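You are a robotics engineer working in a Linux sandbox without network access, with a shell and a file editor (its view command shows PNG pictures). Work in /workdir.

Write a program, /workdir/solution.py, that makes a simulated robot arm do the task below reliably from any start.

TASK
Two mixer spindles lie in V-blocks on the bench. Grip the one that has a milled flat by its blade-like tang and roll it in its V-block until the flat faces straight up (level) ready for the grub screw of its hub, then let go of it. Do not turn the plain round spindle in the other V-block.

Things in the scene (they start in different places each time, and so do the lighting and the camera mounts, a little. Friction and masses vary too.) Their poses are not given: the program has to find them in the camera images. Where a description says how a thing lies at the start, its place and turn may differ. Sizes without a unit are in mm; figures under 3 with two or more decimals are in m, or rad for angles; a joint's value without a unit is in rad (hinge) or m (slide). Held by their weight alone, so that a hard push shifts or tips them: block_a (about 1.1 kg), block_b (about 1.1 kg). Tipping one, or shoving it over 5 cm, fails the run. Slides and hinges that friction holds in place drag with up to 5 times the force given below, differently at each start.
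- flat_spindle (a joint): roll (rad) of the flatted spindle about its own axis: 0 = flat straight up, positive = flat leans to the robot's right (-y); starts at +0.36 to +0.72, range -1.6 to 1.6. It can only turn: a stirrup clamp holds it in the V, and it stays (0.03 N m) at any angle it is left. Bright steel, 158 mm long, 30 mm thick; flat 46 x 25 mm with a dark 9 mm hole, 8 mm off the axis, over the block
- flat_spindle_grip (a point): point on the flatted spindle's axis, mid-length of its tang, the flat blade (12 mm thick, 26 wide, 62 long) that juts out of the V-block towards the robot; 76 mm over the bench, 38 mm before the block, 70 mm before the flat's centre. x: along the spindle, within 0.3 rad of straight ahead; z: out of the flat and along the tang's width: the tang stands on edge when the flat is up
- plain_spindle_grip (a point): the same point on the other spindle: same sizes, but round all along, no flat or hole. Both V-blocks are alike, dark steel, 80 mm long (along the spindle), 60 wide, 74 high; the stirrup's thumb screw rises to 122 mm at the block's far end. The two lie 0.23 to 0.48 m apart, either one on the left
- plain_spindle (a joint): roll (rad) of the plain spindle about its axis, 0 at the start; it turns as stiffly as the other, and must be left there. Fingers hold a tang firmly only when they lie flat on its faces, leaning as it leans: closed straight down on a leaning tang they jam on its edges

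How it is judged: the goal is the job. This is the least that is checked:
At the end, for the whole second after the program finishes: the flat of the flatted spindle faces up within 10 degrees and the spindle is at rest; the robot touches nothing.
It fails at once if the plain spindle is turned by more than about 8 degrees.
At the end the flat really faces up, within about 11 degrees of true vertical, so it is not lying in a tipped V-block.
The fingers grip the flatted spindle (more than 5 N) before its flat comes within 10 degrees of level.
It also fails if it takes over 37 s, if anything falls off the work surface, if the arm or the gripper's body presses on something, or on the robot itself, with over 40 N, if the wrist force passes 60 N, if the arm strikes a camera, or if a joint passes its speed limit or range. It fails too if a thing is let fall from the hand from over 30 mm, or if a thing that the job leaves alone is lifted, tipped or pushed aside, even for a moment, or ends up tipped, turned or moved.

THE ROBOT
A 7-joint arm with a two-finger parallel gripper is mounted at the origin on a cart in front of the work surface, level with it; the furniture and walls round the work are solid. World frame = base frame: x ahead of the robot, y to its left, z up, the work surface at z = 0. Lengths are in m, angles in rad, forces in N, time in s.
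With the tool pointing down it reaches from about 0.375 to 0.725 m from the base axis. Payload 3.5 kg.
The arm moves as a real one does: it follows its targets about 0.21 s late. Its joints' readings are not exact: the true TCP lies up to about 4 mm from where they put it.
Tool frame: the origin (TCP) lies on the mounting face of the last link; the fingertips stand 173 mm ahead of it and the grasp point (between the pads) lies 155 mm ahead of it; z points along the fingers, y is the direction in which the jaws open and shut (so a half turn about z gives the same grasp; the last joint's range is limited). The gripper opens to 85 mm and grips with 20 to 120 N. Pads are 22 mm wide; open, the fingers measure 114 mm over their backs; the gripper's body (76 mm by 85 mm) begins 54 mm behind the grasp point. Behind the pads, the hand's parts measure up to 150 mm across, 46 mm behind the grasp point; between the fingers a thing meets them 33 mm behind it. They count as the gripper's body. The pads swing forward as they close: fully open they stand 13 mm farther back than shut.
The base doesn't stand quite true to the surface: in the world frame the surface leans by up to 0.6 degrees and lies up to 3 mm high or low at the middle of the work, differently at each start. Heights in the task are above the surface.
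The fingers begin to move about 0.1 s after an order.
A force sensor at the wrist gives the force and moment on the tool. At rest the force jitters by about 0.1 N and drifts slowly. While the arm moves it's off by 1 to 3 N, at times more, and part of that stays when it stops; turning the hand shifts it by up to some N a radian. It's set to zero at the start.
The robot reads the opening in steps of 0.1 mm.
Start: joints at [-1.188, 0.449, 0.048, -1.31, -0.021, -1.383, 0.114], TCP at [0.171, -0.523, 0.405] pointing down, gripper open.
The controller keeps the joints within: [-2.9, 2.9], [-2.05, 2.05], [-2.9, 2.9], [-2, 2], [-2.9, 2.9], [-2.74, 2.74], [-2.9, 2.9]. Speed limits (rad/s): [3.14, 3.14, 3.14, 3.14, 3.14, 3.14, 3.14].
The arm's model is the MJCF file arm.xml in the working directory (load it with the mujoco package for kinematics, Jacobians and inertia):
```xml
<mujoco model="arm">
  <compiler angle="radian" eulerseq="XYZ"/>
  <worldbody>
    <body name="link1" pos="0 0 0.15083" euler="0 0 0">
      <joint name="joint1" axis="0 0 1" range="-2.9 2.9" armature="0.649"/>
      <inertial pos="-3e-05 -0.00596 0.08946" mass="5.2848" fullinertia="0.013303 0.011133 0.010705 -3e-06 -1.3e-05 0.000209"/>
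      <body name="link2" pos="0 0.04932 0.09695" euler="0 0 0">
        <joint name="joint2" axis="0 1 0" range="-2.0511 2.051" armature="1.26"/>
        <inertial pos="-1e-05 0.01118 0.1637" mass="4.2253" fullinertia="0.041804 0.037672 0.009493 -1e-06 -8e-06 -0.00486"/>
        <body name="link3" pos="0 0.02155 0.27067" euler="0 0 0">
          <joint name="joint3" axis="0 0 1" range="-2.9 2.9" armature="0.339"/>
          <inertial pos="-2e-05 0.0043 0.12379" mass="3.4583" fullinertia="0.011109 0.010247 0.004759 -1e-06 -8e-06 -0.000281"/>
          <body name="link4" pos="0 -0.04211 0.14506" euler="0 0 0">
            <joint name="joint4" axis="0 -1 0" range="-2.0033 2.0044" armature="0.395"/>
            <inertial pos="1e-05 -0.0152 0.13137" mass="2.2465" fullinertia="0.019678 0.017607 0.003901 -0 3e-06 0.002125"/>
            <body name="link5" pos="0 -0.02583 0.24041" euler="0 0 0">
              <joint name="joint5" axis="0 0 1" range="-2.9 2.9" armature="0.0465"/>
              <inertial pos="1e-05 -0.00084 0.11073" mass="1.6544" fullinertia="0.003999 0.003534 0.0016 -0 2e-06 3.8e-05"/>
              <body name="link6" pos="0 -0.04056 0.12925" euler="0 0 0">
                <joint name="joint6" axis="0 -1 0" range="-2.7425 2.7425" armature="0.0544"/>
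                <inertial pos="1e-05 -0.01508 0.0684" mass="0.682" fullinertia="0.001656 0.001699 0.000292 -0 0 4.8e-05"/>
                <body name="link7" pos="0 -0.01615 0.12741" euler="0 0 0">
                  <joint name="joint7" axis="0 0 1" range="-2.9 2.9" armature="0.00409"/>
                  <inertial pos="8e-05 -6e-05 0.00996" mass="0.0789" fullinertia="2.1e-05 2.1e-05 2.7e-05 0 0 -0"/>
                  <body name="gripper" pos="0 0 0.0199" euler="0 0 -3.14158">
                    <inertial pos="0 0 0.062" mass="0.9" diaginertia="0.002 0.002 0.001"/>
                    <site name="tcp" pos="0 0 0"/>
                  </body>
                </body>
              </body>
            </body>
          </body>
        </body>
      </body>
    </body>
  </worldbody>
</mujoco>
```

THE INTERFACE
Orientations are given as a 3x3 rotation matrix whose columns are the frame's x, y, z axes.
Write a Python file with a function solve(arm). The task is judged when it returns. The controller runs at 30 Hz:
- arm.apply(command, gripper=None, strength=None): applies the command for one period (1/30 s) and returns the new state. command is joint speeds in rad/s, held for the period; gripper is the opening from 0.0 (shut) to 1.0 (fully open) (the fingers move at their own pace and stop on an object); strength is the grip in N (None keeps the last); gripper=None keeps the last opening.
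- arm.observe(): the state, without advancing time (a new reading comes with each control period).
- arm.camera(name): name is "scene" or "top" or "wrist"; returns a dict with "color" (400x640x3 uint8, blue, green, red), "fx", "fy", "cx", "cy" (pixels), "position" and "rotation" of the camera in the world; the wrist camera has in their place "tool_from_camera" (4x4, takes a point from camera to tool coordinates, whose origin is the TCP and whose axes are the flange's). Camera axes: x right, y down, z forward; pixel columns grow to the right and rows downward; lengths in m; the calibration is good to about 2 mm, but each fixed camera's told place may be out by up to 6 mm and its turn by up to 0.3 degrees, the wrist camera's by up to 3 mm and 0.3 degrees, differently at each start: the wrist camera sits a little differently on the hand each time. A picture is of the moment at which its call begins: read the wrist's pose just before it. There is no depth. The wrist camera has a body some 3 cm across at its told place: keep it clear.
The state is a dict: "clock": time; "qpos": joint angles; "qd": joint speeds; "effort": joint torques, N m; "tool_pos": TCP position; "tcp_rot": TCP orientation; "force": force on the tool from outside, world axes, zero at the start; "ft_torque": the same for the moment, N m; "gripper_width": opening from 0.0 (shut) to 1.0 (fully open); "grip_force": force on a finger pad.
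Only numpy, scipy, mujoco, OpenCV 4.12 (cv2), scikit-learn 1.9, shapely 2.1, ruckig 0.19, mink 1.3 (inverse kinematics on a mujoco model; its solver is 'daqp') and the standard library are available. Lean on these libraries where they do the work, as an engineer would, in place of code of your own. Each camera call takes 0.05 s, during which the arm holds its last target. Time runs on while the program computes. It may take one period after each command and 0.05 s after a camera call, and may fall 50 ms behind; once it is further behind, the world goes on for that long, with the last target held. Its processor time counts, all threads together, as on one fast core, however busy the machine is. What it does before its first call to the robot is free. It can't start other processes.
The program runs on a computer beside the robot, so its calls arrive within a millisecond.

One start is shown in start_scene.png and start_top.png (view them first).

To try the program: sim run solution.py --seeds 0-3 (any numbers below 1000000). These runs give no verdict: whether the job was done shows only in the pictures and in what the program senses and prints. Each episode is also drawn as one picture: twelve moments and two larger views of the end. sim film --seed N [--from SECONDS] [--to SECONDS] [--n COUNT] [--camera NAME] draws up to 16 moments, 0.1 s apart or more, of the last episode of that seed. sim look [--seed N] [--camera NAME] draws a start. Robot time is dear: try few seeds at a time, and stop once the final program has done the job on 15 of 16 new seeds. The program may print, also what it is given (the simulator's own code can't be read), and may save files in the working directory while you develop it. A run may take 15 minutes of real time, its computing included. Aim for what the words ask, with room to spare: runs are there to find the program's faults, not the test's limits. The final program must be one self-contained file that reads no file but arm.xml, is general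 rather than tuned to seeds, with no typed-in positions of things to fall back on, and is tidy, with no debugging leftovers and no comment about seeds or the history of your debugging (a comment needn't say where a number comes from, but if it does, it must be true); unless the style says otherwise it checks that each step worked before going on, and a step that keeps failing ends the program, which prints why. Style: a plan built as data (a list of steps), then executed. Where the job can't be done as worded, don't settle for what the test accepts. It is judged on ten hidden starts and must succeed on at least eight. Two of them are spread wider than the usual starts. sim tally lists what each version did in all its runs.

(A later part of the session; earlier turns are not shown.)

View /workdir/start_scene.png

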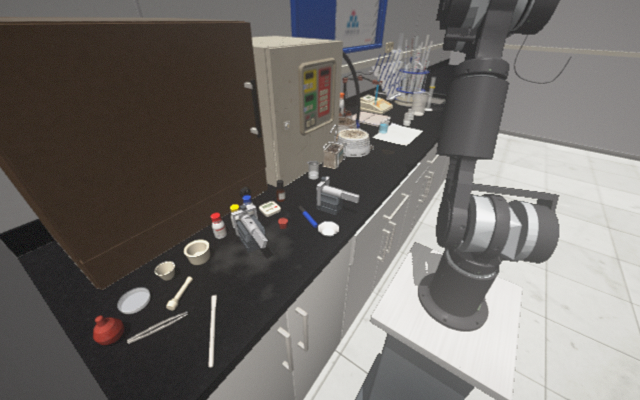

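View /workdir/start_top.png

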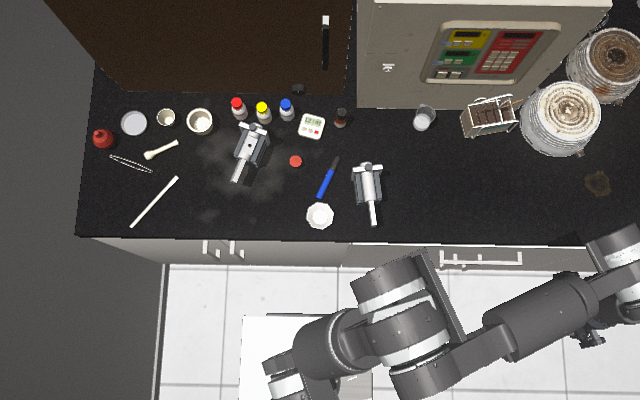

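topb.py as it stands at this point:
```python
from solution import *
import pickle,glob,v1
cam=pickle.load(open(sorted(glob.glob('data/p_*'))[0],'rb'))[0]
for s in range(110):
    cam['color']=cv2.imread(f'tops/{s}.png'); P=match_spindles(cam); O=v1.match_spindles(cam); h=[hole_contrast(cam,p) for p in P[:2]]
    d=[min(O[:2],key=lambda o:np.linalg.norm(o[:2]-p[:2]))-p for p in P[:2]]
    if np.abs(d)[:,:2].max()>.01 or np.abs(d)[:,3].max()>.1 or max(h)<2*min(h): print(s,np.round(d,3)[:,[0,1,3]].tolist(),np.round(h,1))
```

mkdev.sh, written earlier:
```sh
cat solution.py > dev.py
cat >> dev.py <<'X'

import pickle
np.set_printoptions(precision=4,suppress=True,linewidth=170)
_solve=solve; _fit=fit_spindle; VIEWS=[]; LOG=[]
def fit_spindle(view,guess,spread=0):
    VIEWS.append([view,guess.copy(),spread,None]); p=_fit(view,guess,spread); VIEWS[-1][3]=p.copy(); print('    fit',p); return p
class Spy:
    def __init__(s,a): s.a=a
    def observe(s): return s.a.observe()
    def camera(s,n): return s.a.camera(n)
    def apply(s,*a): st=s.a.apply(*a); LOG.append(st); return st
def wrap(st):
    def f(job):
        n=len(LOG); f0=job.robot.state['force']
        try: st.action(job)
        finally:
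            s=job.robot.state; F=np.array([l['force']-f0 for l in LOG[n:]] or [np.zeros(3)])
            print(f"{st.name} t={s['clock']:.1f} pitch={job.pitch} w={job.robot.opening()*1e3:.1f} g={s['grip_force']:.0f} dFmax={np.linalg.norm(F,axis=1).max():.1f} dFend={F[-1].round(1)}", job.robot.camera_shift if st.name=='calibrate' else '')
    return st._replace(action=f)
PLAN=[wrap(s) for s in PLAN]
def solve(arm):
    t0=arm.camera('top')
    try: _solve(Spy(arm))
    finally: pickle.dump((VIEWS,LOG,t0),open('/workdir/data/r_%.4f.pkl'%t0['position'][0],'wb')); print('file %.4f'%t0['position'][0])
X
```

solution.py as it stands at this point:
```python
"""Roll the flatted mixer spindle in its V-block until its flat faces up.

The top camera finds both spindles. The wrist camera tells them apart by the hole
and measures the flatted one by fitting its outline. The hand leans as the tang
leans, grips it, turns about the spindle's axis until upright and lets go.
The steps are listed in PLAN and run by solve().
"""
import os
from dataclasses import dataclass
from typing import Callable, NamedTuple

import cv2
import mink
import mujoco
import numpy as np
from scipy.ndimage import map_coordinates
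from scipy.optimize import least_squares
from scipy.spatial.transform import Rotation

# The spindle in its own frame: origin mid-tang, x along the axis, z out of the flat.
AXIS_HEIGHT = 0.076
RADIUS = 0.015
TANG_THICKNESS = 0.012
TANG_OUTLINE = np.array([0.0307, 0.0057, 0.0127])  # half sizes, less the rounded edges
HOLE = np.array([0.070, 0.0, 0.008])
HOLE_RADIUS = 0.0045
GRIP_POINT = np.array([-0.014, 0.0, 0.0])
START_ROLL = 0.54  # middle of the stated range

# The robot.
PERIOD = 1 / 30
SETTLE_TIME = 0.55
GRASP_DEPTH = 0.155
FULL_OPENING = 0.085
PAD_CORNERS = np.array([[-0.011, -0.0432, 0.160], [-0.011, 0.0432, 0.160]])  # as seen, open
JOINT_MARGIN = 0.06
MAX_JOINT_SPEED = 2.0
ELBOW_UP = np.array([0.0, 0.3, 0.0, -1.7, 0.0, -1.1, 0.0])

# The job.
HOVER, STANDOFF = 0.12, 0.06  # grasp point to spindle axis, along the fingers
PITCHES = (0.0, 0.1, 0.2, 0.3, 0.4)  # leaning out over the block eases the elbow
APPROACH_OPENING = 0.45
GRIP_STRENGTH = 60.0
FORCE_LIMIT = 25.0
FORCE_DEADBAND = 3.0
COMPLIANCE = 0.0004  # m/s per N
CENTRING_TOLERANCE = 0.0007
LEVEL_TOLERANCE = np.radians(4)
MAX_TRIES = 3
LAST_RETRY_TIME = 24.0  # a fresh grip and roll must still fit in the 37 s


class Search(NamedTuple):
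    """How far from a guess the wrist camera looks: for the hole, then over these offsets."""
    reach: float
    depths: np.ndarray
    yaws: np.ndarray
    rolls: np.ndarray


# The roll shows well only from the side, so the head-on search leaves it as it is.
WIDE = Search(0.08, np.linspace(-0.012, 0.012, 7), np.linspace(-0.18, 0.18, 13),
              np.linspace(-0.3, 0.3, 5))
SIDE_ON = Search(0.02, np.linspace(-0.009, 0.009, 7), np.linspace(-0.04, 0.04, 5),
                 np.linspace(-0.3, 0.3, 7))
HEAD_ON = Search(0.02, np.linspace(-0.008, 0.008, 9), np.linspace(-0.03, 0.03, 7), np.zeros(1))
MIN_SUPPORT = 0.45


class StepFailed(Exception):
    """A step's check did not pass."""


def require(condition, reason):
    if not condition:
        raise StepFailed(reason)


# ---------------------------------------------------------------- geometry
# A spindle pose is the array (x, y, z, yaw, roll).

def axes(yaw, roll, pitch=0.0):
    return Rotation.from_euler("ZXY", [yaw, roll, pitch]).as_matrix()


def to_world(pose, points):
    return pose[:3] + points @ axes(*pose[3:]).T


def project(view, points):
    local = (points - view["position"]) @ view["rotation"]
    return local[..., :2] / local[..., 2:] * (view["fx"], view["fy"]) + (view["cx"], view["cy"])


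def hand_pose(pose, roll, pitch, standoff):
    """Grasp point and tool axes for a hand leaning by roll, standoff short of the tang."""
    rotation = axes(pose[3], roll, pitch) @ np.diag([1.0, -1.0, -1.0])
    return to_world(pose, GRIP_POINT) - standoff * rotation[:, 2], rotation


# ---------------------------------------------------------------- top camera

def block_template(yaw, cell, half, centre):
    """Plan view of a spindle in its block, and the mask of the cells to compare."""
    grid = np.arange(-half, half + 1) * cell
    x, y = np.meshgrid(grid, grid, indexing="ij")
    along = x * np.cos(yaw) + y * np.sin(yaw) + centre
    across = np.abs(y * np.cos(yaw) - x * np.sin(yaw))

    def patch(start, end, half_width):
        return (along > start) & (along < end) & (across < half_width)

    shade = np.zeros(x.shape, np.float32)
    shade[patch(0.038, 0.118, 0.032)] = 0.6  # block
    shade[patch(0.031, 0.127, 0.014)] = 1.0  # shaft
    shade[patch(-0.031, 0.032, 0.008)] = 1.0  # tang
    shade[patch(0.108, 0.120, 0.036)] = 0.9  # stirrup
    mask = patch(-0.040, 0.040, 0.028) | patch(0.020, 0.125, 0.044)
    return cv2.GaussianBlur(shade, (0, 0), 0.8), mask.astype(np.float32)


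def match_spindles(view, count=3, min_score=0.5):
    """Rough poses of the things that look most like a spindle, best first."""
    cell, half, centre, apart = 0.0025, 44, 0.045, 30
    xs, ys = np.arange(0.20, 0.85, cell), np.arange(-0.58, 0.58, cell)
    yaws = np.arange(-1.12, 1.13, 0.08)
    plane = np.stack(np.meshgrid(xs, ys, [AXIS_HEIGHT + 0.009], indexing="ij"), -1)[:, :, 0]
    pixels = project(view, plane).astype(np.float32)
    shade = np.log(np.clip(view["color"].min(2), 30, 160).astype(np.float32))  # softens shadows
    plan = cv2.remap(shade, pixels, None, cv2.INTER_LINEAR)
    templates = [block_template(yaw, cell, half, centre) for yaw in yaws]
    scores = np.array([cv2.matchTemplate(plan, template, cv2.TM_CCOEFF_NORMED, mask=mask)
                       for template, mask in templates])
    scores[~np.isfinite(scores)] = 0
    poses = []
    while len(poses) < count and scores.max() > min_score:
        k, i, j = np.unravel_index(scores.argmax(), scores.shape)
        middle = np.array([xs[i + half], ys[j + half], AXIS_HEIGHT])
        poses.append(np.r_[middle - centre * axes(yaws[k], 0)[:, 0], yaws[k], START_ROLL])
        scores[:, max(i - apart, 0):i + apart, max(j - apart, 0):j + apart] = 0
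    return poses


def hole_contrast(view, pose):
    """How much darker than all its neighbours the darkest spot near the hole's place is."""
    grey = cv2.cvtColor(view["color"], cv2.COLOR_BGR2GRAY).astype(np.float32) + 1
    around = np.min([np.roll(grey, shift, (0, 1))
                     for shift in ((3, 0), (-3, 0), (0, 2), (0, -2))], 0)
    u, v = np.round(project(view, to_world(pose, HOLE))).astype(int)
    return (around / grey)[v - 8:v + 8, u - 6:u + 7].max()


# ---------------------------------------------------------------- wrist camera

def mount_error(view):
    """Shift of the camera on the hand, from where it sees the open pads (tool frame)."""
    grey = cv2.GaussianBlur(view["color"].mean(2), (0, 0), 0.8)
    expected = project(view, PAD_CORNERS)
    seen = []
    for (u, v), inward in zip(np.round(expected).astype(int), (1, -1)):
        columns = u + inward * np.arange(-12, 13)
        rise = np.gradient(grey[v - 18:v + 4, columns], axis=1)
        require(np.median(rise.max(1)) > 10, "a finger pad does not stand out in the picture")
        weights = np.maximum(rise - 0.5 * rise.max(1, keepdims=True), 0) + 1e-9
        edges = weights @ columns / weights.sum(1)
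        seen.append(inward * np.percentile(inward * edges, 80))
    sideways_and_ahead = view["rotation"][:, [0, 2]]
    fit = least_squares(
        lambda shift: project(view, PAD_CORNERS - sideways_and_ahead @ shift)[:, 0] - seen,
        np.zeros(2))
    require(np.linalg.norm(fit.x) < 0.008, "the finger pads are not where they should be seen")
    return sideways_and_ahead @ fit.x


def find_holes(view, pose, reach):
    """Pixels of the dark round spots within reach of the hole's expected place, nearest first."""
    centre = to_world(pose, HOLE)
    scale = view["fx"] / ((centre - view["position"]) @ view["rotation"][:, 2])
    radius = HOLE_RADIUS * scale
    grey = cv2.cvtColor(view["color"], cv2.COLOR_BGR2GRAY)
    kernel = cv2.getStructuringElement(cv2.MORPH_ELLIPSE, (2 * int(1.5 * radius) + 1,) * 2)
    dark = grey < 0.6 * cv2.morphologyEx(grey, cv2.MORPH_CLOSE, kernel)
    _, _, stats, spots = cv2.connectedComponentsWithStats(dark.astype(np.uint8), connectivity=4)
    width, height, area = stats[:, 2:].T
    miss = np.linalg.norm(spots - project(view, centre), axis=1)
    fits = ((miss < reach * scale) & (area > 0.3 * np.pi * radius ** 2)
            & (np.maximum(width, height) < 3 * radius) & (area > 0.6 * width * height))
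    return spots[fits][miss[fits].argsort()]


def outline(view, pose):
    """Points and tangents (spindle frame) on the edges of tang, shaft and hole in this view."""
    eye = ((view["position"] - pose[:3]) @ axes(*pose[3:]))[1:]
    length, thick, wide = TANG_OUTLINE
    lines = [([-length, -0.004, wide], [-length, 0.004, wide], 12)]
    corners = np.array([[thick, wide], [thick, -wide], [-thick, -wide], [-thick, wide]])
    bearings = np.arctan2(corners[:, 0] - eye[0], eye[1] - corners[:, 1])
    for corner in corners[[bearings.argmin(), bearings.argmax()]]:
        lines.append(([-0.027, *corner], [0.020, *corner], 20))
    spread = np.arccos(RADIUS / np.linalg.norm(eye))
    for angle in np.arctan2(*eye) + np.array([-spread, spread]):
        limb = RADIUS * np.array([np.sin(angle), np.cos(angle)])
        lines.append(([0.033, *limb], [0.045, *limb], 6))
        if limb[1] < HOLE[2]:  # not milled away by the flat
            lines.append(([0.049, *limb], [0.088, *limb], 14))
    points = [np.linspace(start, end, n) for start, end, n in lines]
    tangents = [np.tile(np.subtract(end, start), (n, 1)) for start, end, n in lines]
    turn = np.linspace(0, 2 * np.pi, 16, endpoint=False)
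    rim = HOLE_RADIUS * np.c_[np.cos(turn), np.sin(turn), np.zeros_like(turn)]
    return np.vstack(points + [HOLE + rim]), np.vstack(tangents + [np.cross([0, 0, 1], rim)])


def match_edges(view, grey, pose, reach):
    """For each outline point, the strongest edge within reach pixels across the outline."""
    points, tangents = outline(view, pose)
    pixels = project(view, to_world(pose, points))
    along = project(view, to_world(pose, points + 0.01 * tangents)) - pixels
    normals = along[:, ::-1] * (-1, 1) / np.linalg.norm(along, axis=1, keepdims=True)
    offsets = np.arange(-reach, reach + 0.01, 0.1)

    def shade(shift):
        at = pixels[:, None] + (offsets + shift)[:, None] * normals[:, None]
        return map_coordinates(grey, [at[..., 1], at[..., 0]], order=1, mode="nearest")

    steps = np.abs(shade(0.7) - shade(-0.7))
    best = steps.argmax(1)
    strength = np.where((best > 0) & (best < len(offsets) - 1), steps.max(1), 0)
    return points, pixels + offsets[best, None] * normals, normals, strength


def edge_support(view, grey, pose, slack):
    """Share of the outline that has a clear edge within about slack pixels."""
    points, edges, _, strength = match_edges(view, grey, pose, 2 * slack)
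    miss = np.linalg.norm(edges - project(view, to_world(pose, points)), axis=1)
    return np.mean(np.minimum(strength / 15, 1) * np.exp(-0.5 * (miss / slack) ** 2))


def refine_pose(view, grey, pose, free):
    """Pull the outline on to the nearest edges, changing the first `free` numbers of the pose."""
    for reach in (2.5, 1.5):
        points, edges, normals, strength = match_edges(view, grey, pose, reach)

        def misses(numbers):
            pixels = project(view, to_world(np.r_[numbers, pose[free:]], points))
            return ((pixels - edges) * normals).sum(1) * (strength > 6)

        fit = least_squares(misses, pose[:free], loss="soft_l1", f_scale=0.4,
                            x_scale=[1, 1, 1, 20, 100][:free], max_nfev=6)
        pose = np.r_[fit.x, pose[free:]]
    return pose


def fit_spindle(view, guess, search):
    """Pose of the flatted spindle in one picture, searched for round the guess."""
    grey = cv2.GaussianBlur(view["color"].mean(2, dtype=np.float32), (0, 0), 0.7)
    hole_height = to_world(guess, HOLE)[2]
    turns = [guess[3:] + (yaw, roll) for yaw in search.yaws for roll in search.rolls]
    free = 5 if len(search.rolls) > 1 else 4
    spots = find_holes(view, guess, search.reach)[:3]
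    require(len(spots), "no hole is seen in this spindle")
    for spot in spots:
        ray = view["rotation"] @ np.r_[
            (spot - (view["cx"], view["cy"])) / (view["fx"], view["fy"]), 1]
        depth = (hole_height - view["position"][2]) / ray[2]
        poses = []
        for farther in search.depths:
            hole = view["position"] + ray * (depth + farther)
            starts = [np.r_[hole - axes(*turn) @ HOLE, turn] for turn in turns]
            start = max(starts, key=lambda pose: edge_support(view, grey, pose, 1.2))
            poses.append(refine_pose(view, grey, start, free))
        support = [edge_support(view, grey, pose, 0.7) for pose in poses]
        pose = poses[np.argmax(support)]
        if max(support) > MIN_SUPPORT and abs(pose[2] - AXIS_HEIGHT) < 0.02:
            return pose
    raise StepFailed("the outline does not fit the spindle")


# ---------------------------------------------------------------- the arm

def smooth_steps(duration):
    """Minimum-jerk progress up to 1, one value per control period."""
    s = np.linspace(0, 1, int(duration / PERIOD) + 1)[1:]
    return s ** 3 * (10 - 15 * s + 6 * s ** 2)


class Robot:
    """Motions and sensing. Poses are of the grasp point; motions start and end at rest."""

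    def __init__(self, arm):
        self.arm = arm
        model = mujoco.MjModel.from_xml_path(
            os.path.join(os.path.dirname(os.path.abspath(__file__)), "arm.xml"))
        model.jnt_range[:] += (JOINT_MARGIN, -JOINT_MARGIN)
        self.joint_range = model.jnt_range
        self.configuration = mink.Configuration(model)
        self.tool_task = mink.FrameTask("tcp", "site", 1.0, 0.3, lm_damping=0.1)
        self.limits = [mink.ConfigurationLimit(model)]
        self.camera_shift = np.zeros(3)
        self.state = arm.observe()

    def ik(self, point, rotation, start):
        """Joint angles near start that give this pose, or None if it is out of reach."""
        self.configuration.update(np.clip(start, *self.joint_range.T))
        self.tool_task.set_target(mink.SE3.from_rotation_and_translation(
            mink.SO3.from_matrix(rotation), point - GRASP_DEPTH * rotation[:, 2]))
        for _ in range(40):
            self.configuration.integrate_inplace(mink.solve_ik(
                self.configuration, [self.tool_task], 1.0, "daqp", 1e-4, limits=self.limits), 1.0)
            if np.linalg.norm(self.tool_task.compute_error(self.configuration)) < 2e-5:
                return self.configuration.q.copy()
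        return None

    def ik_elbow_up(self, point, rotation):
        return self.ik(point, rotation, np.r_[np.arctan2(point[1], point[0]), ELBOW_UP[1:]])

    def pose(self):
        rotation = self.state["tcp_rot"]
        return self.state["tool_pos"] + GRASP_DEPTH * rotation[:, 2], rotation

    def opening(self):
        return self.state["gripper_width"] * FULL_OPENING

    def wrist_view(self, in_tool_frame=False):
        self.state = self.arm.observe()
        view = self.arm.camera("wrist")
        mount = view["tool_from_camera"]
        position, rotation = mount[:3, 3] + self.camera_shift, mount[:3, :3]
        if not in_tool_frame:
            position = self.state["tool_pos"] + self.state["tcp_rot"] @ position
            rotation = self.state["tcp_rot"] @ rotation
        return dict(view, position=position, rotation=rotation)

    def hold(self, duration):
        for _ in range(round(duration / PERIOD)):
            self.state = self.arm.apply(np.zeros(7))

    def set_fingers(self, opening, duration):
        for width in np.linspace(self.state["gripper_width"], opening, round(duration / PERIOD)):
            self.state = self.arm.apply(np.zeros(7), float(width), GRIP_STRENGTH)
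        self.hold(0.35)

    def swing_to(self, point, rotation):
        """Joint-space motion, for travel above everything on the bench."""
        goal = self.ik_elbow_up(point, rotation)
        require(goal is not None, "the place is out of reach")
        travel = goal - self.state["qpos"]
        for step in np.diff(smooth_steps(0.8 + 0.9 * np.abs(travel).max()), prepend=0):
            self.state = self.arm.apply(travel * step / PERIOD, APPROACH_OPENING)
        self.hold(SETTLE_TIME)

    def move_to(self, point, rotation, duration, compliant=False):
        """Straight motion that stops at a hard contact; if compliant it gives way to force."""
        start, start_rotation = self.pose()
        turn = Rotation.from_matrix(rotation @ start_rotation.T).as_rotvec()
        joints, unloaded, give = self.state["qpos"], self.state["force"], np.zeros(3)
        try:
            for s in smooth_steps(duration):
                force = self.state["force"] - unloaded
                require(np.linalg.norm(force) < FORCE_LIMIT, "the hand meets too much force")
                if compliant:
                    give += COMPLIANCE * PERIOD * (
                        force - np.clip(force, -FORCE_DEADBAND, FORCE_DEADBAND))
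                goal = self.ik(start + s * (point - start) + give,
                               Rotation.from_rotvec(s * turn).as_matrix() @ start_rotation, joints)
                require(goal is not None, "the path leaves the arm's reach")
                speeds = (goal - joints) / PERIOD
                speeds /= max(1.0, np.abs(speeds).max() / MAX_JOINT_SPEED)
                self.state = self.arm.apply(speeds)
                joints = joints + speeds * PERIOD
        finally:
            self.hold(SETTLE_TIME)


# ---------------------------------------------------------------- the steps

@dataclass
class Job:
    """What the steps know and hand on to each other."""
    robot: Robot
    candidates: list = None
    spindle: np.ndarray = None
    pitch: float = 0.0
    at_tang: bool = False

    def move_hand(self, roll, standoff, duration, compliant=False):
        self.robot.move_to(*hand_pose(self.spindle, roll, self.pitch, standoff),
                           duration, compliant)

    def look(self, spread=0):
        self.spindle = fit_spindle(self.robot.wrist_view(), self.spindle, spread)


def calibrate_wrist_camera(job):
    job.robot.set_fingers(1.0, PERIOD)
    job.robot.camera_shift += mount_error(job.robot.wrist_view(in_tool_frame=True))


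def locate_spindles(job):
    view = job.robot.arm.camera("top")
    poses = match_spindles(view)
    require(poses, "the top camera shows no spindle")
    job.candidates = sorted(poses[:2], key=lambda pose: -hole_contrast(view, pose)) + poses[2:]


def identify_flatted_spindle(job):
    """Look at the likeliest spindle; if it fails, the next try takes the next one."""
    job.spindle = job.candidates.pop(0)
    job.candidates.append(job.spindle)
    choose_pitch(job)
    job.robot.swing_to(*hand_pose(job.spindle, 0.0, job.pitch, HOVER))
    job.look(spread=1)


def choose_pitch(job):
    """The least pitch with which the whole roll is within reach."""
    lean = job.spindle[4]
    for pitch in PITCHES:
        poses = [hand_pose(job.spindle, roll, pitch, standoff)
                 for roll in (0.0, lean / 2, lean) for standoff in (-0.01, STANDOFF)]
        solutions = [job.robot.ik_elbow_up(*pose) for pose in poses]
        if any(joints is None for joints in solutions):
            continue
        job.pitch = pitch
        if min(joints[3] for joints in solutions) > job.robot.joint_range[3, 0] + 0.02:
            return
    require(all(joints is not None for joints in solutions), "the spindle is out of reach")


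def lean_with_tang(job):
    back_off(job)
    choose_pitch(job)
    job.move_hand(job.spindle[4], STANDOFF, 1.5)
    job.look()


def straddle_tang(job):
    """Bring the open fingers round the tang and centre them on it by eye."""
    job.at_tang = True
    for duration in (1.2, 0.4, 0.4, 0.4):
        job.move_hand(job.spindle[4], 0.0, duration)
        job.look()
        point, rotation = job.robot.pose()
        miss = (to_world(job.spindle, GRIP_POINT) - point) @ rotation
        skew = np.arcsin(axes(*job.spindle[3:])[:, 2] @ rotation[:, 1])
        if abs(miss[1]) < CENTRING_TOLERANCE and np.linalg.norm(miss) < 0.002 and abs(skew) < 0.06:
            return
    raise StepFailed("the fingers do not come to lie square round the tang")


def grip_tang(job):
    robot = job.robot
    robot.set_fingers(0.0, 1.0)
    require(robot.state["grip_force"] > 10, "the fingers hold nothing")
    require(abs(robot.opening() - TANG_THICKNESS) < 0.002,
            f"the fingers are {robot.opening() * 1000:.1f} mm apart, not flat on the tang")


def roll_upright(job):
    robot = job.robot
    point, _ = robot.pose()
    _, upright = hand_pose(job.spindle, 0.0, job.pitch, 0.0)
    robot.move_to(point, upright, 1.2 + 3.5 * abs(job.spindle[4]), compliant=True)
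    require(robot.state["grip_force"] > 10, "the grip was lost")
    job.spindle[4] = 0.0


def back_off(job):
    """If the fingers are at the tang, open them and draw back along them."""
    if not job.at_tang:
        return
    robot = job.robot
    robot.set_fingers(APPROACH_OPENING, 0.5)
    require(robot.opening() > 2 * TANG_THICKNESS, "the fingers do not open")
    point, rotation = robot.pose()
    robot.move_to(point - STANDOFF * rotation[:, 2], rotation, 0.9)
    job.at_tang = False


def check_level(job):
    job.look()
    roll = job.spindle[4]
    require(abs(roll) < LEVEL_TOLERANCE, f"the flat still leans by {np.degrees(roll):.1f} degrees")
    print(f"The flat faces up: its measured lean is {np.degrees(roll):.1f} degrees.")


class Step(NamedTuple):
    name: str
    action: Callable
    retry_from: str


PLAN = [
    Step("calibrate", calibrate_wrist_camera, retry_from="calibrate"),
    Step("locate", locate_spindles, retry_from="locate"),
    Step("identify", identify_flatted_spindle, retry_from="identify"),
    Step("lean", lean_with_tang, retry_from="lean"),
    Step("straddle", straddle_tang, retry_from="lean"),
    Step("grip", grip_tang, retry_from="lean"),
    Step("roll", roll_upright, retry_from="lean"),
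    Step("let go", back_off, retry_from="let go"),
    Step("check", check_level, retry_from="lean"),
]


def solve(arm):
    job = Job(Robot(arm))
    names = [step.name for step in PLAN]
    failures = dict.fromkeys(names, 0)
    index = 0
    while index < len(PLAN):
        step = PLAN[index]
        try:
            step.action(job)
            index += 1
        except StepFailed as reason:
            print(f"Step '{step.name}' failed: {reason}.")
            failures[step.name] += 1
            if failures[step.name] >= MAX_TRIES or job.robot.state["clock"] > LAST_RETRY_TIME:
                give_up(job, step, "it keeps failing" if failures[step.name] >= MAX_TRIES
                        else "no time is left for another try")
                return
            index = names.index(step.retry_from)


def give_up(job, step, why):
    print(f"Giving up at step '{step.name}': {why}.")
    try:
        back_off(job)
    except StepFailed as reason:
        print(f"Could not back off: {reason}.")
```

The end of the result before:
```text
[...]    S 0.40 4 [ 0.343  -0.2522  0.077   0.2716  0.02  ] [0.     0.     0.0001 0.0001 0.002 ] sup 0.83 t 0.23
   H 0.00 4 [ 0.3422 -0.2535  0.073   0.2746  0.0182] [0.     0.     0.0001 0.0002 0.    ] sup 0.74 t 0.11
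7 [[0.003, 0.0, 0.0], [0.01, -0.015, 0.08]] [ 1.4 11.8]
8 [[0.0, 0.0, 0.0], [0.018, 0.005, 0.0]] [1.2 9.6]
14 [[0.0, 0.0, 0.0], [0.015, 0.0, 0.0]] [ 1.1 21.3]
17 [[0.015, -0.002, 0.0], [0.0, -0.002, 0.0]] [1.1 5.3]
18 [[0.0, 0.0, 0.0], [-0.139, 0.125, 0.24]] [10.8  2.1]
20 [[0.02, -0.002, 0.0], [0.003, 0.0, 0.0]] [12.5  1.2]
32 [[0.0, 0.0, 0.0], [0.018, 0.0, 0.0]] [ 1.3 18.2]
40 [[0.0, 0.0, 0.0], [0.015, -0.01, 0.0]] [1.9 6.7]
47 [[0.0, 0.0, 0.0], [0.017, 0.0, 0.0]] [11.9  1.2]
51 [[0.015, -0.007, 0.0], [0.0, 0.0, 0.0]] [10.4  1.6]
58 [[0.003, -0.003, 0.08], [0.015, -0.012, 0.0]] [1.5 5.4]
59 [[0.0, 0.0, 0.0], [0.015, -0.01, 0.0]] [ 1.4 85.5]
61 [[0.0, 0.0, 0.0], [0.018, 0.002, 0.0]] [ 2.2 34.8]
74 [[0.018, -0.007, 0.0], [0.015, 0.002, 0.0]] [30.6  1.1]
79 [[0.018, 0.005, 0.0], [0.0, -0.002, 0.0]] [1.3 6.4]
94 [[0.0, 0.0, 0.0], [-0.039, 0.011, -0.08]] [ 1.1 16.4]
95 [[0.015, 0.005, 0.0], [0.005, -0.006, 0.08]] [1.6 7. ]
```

```bash
cd /workdir; cat > topb.py <<'E'
from solution import *
import pickle,glob,v1,sys
cam=pickle.load(open(sorted(glob.glob('data/p_*'))[0],'rb'))[0]
def tpl(yaw,cell,half,centre,blk,st,tw):
    grid=np.arange(-half,half+1)*cell; x,y=np.meshgrid(grid,grid,indexing='ij'); al=x*np.cos(yaw)+y*np.sin(yaw)+centre; ac=abs(y*np.cos(yaw)-x*np.sin(yaw))
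    P=lambda a,b,w:(al>a)&(al<b)&(ac<w); s=np.zeros(x.shape,np.float32)
    s[P(.038,.118,.032)]=blk; s[P(.031,.127,.014)]=1; s[P(-.031,.032,.009)]=1; s[P(st,st+.012,.036)]=.9
    return cv2.GaussianBlur(s,(0,0),.8),(P(-.04,.04,tw)|P(.02,.135,.044)).astype(np.float32)
def run(im,f,T):
    cell,half,centre,apart=.0025,44,.045,30; xs,ys=np.arange(.2,.85,cell),np.arange(-.58,.58,cell)
    plane=np.stack(np.meshgrid(xs,ys,[.085],indexing='ij'),-1)[:,:,0]
    plan=cv2.remap(f(im.min(2).astype(np.float32)),project(cam,plane).astype(np.float32),None,1)
    S=np.array([cv2.matchTemplate(plan,t,cv2.TM_CCOEFF_NORMED,mask=m) for t,m in T]); S[~np.isfinite(S)]=0; o=[]
    for _ in range(3):
        k,i,j=np.unravel_index(S.argmax(),S.shape); o.append(np.r_[np.array([xs[i+half],ys[j+half]])-centre*axes(yaws[k],0)[:2,0],yaws[k],S.max()]); S[:,max(i-apart,0):i+apart,max(j-apart,0):j+apart]=0
    return np.array(o)
yaws=np.arange(-1.12,1.13,.08); cv2.setNumThreads(1)
ims=[cv2.imread(f'tops/{s}.png') for s in range(110)]
def job(a):
    name,blk,st,tw=a; f={'lin':lambda x:x,'sqrt':np.sqrt,'clip':lambda x:np.minimum(x,170)}[name]
    T=[tpl(y,.0025,44,.045,blk,st,tw) for y in yaws]; return np.array([run(im,f,T) for im in ims])
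from multiprocessing import Pool
A=[('lin',.4,.108,.028),('sqrt',.5,.108,.028),('clip',.5,.108,.028),('sqrt',.5,.108,.018),('sqrt',.5,.113,.028),('lin',.4,.113,.02),('sqrt',.45,.113,.02),('clip',.45,.113,.02)]
R=Pool(4).map(job,A)
srt=lambda r:np.array([o[:2][o[:2,1].argsort()] for o in r]); med=np.median([srt(r) for r in R],0)
for a,r in zip(A,R):
    d=np.linalg.norm((srt(r)-med)[...,:2],axis=2).max(1); m=r[:,1,3]-r[:,2,3]
    print(a,'off',np.where(d>.01)[0],'margin',np.sort(m)[:4].round(2),np.argsort(m)[:4],'min2 %.2f'%r[:,1,3].min(),srt(r)[94,0].round(3))
E
python3 topb.py
```

```text
('lin', 0.4, 0.108, 0.028) off [] margin [0.18 0.19 0.2  0.21] [18 73 94  4] min2 0.72 [ 0.436 -0.213 -0.16   0.751]
('sqrt', 0.5, 0.108, 0.028) off [] margin [0.13 0.17 0.18 0.18] [18 73 94  4] min2 0.70 [ 0.433 -0.21  -0.16   0.774]
('clip', 0.5, 0.108, 0.028) off [] margin [0.09 0.17 0.18 0.18] [18 73  4 94] min2 0.67 [ 0.436 -0.207 -0.24   0.775]
('sqrt', 0.5, 0.108, 0.018) off [] margin [0.17 0.19 0.2  0.2 ] [94 24 63 73] min2 0.74 [ 0.433 -0.21  -0.16   0.751]
('sqrt', 0.5, 0.113, 0.028) off [] margin [0.11 0.13 0.15 0.18] [18 73  4 63] min2 0.66 [ 0.431 -0.21  -0.16   0.773]
('lin', 0.4, 0.113, 0.02) off [] margin [0.16 0.18 0.19 0.2 ] [73 63 94 24] min2 0.68 [ 0.431 -0.21  -0.16   0.732]
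('sqrt', 0.45, 0.113, 0.02) off [] margin [0.18 0.19 0.2  0.2 ] [73 63  4 18] min2 0.68 [ 0.431 -0.21  -0.16   0.762]
('clip', 0.45, 0.113, 0.02) off [] margin [0.18 0.18 0.2  0.2 ] [18 73  4 24] min2 0.71 [ 0.431 -0.207 -0.24   0.77 ]
```

```bash
cd /workdir; python3 - <<'E'
s=open('solution.py').read()
def rep(a,b):
    global s
    assert s.count(a)==1,a
    s=s.replace(a,b)
def between(a,b,new):
    global s
    i=s.index(a); j=s.index(b,i); s=s[:i]+new+s[j:]
rep('np.log(np.clip(view["color"].min(2), 30, 160).astype(np.float32))','np.sqrt(view["color"].min(2).astype(np.float32))')
rep("= 0.6  # block","= 0.45  # block")
rep("patch(-0.031, 0.032, 0.008)","patch(-0.031, 0.032, 0.009)")
rep("patch(0.108, 0.120, 0.036)","patch(0.113, 0.125, 0.036)")
rep("patch(-0.040, 0.040, 0.028) | patch(0.020, 0.125, 0.044)","patch(-0.040, 0.040, 0.020) | patch(0.020, 0.135, 0.044)")
rep("count=3, min_score=0.5","count=2, min_score=0.55")
rep("CENTRING_TOLERANCE = 0.0007","CENTRING_TOLERANCE = np.array([0.004, 0.001, 0.003])  # along the tool's axes\nSIDE_VIEW_ROLL = 0.4")
between("LAST_RETRY_TIME","\n","LAST_RETRY_TIME = 22.0  # leaves time for a fresh grip and roll within the 37 s")
between("    def look(self","def calibrate_wrist",'''    def look(self, search):
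        self.spindle = fit_spindle(self.robot.wrist_view(), self.spindle, search)


''')
rep("sorted(poses[:2], key=lambda pose: -hole_contrast(view, pose)) + poses[2:]","sorted(poses, key=lambda pose: -hole_contrast(view, pose))")
between("def identify_flatted","def choose_pitch",'''def identify_flatted_spindle(job):
    """Measure the likeliest spindle from above; if it shows no flat, try the other next."""
    back_off(job)
    job.spindle = job.candidates[0]
    try:
        choose_pitch(job)
        job.robot.swing_to(*hand_pose(job.spindle, 0.0, job.pitch, HOVER))
        job.look(WIDE)
    except StepFailed:
        job.candidates.reverse()
        raise
    job.candidates = [job.spindle.copy()]


''')
between("def choose_pitch","def grip_tang",'''def choose_pitch(job):
    """The least pitch that keeps the elbow off its limit, else the greatest within reach."""
    lean = job.spindle[4]
    reachable = []
    for pitch in PITCHES:
        solutions = [job.robot.ik_elbow_up(*hand_pose(job.spindle, roll, pitch, standoff))
                     for roll in (0.0, lean / 2, lean) for standoff in (-0.01, STANDOFF)]
        if all(joints is not None for joints in solutions):
            reachable.append(pitch)
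            if min(joints[3] for joints in solutions) > job.robot.joint_range[3, 0] + 0.02:
                break
    require(reachable, "the spindle is out of reach")
    job.pitch = reachable[-1]


def lean_with_tang(job):
    choose_pitch(job)
    job.move_hand(job.spindle[4], STANDOFF, 1.5)
    job.look(HEAD_ON)


def straddle_tang(job):
    """Bring the open fingers round the tang and centre them on it by eye."""
    job.at_tang = True
    for duration in (1.2, 0.4, 0.4, 0.4):
        job.move_hand(job.spindle[4], 0.0, duration)
        job.look(HEAD_ON)
        point, rotation = job.robot.pose()
        miss = (to_world(job.spindle, GRIP_POINT) - point) @ rotation
        if np.all(np.abs(miss) < CENTRING_TOLERANCE):
            return
    raise StepFailed("the fingers do not come to be centred on the tang")


''')
rep('''    job.look()
    roll = job''','''    job.move_hand(SIDE_VIEW_ROLL, STANDOFF, 1.0)
    job.look(SIDE_ON)
    roll = job''')
between("PLAN = [","def solve",'''PLAN = [
    Step("calibrate", calibrate_wrist_camera, retry_from="calibrate"),
    Step("locate", locate_spindles, retry_from="locate"),
    Step("identify", identify_flatted_spindle, retry_from="identify"),
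    Step("lean", lean_with_tang, retry_from="identify"),
    Step("straddle", straddle_tang, retry_from="identify"),
    Step("grip", grip_tang, retry_from="identify"),
    Step("roll", roll_upright, retry_from="identify"),
    Step("let go", back_off, retry_from="let go"),
    Step("check", check_level, retry_from="lean"),
]


''')
open('solution.py','w').write(s)
s=open('mkdev.sh').read()
s=s.replace("spread=0","spread").replace("guess.copy(),spread,None","guess.copy(),tuple(spread),None").replace("job.look()","job.look(SIDE_ON if a else HEAD_ON)").replace("for a in (-0.4,0.4,0.0):","r=[job.spindle[4]]\n    for a in (-0.4,0.0):").replace("print('    fit',p)","print('    fit',p,'sup %.2f'%edge_support(view,cv2.GaussianBlur(view['color'].mean(2,dtype=np.float32),(0,0),0.7),p,.7))")
open('mkdev.sh','w').write(s)
E
sh mkdev.sh; mkdir -p old; mv data/r_* old/; for s in 94 60 13 73; do sim run dev.py --seeds $s; done
```

```text
seed 94: ran (22.11 s, 1.29 s of it while the program computed)
  peaks (forces smoothed over 0.04 s; joint_speed as a share of its limit): {'wrist_N': 9.33, 'joint_speed': 0.5}
  printed:
    calibrate t=0.4 pitch=0.0 w=85.0 g=0 dFmax=0.4 dFend=[-0.   0.1 -0.2] [ 0.0006 -0.0009 -0.0019]
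    locate t=0.4 pitch=0.0 w=85.0 g=0 dFmax=0.0 dFend=[0. 0. 0.] 
        fit [ 0.4333 -0.1921  0.0724 -0.1125  0.7281] sup 0.93
    identify t=2.9 pitch=0.0 w=38.2 g=0 dFmax=2.4 dFend=[-0.4 -0.7  0.1] 
        fit [ 0.4343 -0.1909  0.0751 -0.1048  0.7281] sup 0.77
    lean t=5.3 pitch=0.0 w=38.2 g=0 dFmax=1.7 dFend=[-0.1  0.8 -0.1] 
        fit [ 0.4342 -0.1917  0.0755 -0.1062  0.7281] sup 0.67
    straddle t=7.2 pitch=0.0 w=38.2 g=0 dFmax=1.1 dFend=[ 0.7 -0.2 -0. ] 
    grip t=8.7 pitch=0.0 w=11.2 g=60 dFmax=6.9 dFend=[-1.5  0.5  6.3] 
    roll t=12.9 pitch=0.0 w=11.2 g=60 dFmax=3.7 dFend=[ 0.2 -1.1  0.4] 
    let go t=15.2 pitch=0.0 w=38.2 g=0 dFmax=7.5 dFend=[ 1.1 -0.2 -6.8] 
        fit [ 0.4342 -0.1909  0.0739 -0.1124 -0.0164] sup 0.92
    The flat faces up: its measured lean is -0.9 degrees.
    check t=16.7 pitch=0.0 w=38.2 g=0 dFmax=1.4 dFend=[0.  0.7 0.1] 
        fit [ 0.4329 -0.1934  0.073  -0.121   0.0108] sup 0.98
        fit [ 0.4335 -0.1916  0.0723 -0.1171  0.0108] sup 0.73
    AUDIT start 41.7 deg, end -0.2 deg, block moved [ 0.2  0.5 -0. ] mm yaw -0.3 deg
    file 0.1401
seed 94 drawn, picture: /workdir/pics/film_11_94.png
1 run
seed 60: ran (21.11 s, 1.26 s of it while the program computed)
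  peaks (forces smoothed over 0.04 s; joint_speed as a share of its limit): {'wrist_N': 9.77, 'joint_speed': 0.4}
  printed:
    calibrate t=0.4 pitch=0.0 w=85.0 g=0 dFmax=0.3 dFend=[ 0.1  0.1 -0. ] [ 0.0001 -0.003  -0.0002]
    locate t=0.4 pitch=0.0 w=85.0 g=0 dFmax=0.0 dFend=[0. 0. 0.] 
        fit [ 0.4739 -0.2675  0.0714 -0.2037  0.4906] sup 0.97
    identify t=2.8 pitch=0.0 w=38.2 g=0 dFmax=4.7 dFend=[ 0.4  2.7 -0.2] 
        fit [ 0.4748 -0.2659  0.0732 -0.2037  0.4906] sup 0.73
    lean t=5.2 pitch=0.0 w=38.2 g=0 dFmax=1.5 dFend=[0.3 0.4 0.9] 
        fit [ 0.4747 -0.2665  0.0738 -0.2043  0.4906] sup 0.74
    straddle t=7.0 pitch=0.0 w=38.2 g=0 dFmax=1.6 dFend=[-0.1  0.   0.2] 
    grip t=8.5 pitch=0.0 w=11.2 g=60 dFmax=3.7 dFend=[-1.   0.3  3.6] 
    roll t=11.9 pitch=0.0 w=11.2 g=58 dFmax=12.5 dFend=[  0.6   0.1 -12.5] 
    let go t=14.2 pitch=0.0 w=38.2 g=0 dFmax=8.7 dFend=[ 0.1 -0.5  7.9] 
        fit [ 0.4751 -0.2643  0.073  -0.2026 -0.0323] sup 0.95
    The flat faces up: its measured lean is -1.9 degrees.
    check t=15.7 pitch=0.0 w=38.2 g=0 dFmax=3.5 dFend=[0.  0.3 0.6] 
        fit [ 0.4735 -0.2674  0.0715 -0.206   0.0109] sup 0.94
        fit [ 0.4743 -0.2653  0.071  -0.2051  0.0109] sup 0.76
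    AUDIT start 28.1 deg, end -0.6 deg, block moved [ 0.4  2.2 -0.4] mm yaw -0.1 deg
    file 0.1602
seed 60 drawn, picture: /workdir/pics/film_12_60.png
1 run
seed 13: ran (22.42 s, 1.3 s of it while the program computed)
  peaks (forces smoothed over 0.04 s; joint_speed as a share of its limit): {'wrist_N': 5.71, 'joint_speed': 0.45}
  printed:
    calibrate t=0.4 pitch=0.0 w=85.0 g=0 dFmax=0.5 dFend=[0.1 0.1 0. ] [-0.0002 -0.0027  0.0006]
    locate t=0.4 pitch=0.0 w=85.0 g=0 dFmax=0.0 dFend=[0. 0. 0.] 
        fit [ 0.4261 -0.077   0.0732  0.3759  0.7447] sup 0.97
    identify t=3.1 pitch=0.2 w=38.2 g=0 dFmax=4.8 dFend=[ 2.7 -2.1  0.3] 
        fit [ 0.4265 -0.0757  0.0755  0.3667  0.7447] sup 0.78
    lean t=5.5 pitch=0.2 w=38.2 g=0 dFmax=3.1 dFend=[ 0.3 -1.  -1.9] 
        fit [ 0.4267 -0.0762  0.0757  0.3673  0.7447] sup 0.68
    straddle t=7.4 pitch=0.2 w=38.2 g=0 dFmax=1.3 dFend=[ 0.3 -0.5 -0. ] 
    grip t=8.8 pitch=0.2 w=11.2 g=60 dFmax=1.6 dFend=[0.3 0.2 1.4] 
    roll t=13.2 pitch=0.2 w=11.2 g=59 dFmax=5.9 dFend=[-2.   2.3 -2.5] 
    let go t=15.4 pitch=0.2 w=38.2 g=0 dFmax=3.7 dFend=[ 0.9 -0.8  2.7] 
        fit [ 0.4264 -0.0749  0.0741  0.3699 -0.0194] sup 0.92
    The flat faces up: its measured lean is -1.1 degrees.
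    check t=17.0 pitch=0.2 w=38.2 g=0 dFmax=2.2 dFend=[ 1.1 -1.2 -0.7] 
        fit [ 0.4262 -0.0771  0.0735  0.372  -0.0018] sup 0.95
        fit [ 0.4261 -0.0756  0.0729  0.3698 -0.0018] sup 0.89
    AUDIT start 42.7 deg, end -0.6 deg, block moved [ 0.   1.4 -0.2] mm yaw -0.3 deg
    file 0.1726
seed 13 drawn, picture: /workdir/pics/film_13_13.png
1 run
seed 73: ran (21.72 s, 1.34 s of it while the program computed)
  peaks (forces smoothed over 0.04 s; joint_speed as a share of its limit): {'wrist_N': 5.53, 'joint_speed': 0.63}
  printed:
    calibrate t=0.4 pitch=0.0 w=85.0 g=0 dFmax=0.5 dFend=[ 0.  -0.1 -0.2] [-0.0002 -0.0005  0.0007]
    locate t=0.4 pitch=0.0 w=85.0 g=0 dFmax=0.0 dFend=[0. 0. 0.] 
        fit [ 0.329  -0.2869  0.0717  0.4417  0.611 ] sup 0.95
    identify t=2.9 pitch=0.3 w=38.2 g=0 dFmax=4.8 dFend=[ 2.6  2.4 -0.4] 
        fit [ 0.3278 -0.2856  0.0729  0.4591  0.611 ] sup 0.67
    lean t=5.3 pitch=0.3 w=38.2 g=0 dFmax=2.1 dFend=[-0.5  1.3 -0.6] 
        fit [ 0.3291 -0.2862  0.0744  0.4497  0.611 ] sup 0.63
    straddle t=7.2 pitch=0.3 w=38.2 g=0 dFmax=1.3 dFend=[0.4 0.  0.1] 
    grip t=8.6 pitch=0.3 w=11.3 g=60 dFmax=6.3 dFend=[-1.3  1.1  5.3] 
    roll t=12.5 pitch=0.3 w=11.3 g=60 dFmax=8.0 dFend=[ 1.3 -3.8 -0.1] 
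    let go t=14.8 pitch=0.3 w=38.2 g=0 dFmax=5.8 dFend=[ 0.5  1.4 -5.1] 
        fit [ 0.329  -0.2848  0.0734  0.4528  0.0101] sup 0.89
    The flat faces up: its measured lean is 0.6 degrees.
    check t=16.3 pitch=0.3 w=38.2 g=0 dFmax=2.0 dFend=[-0.7  1.2  0.2] 
        fit [ 0.3294 -0.2877  0.0728  0.4398 -0.0045] sup 0.82
        fit [ 0.329  -0.2858  0.0717  0.4484 -0.0045] sup 0.86
    AUDIT start 35.0 deg, end 0.2 deg, block moved [0.1 1.1 0. ] mm yaw 0.4 deg
    file 0.1183
seed 73 drawn, picture: /workdir/pics/film_14_73.png
1 run
```

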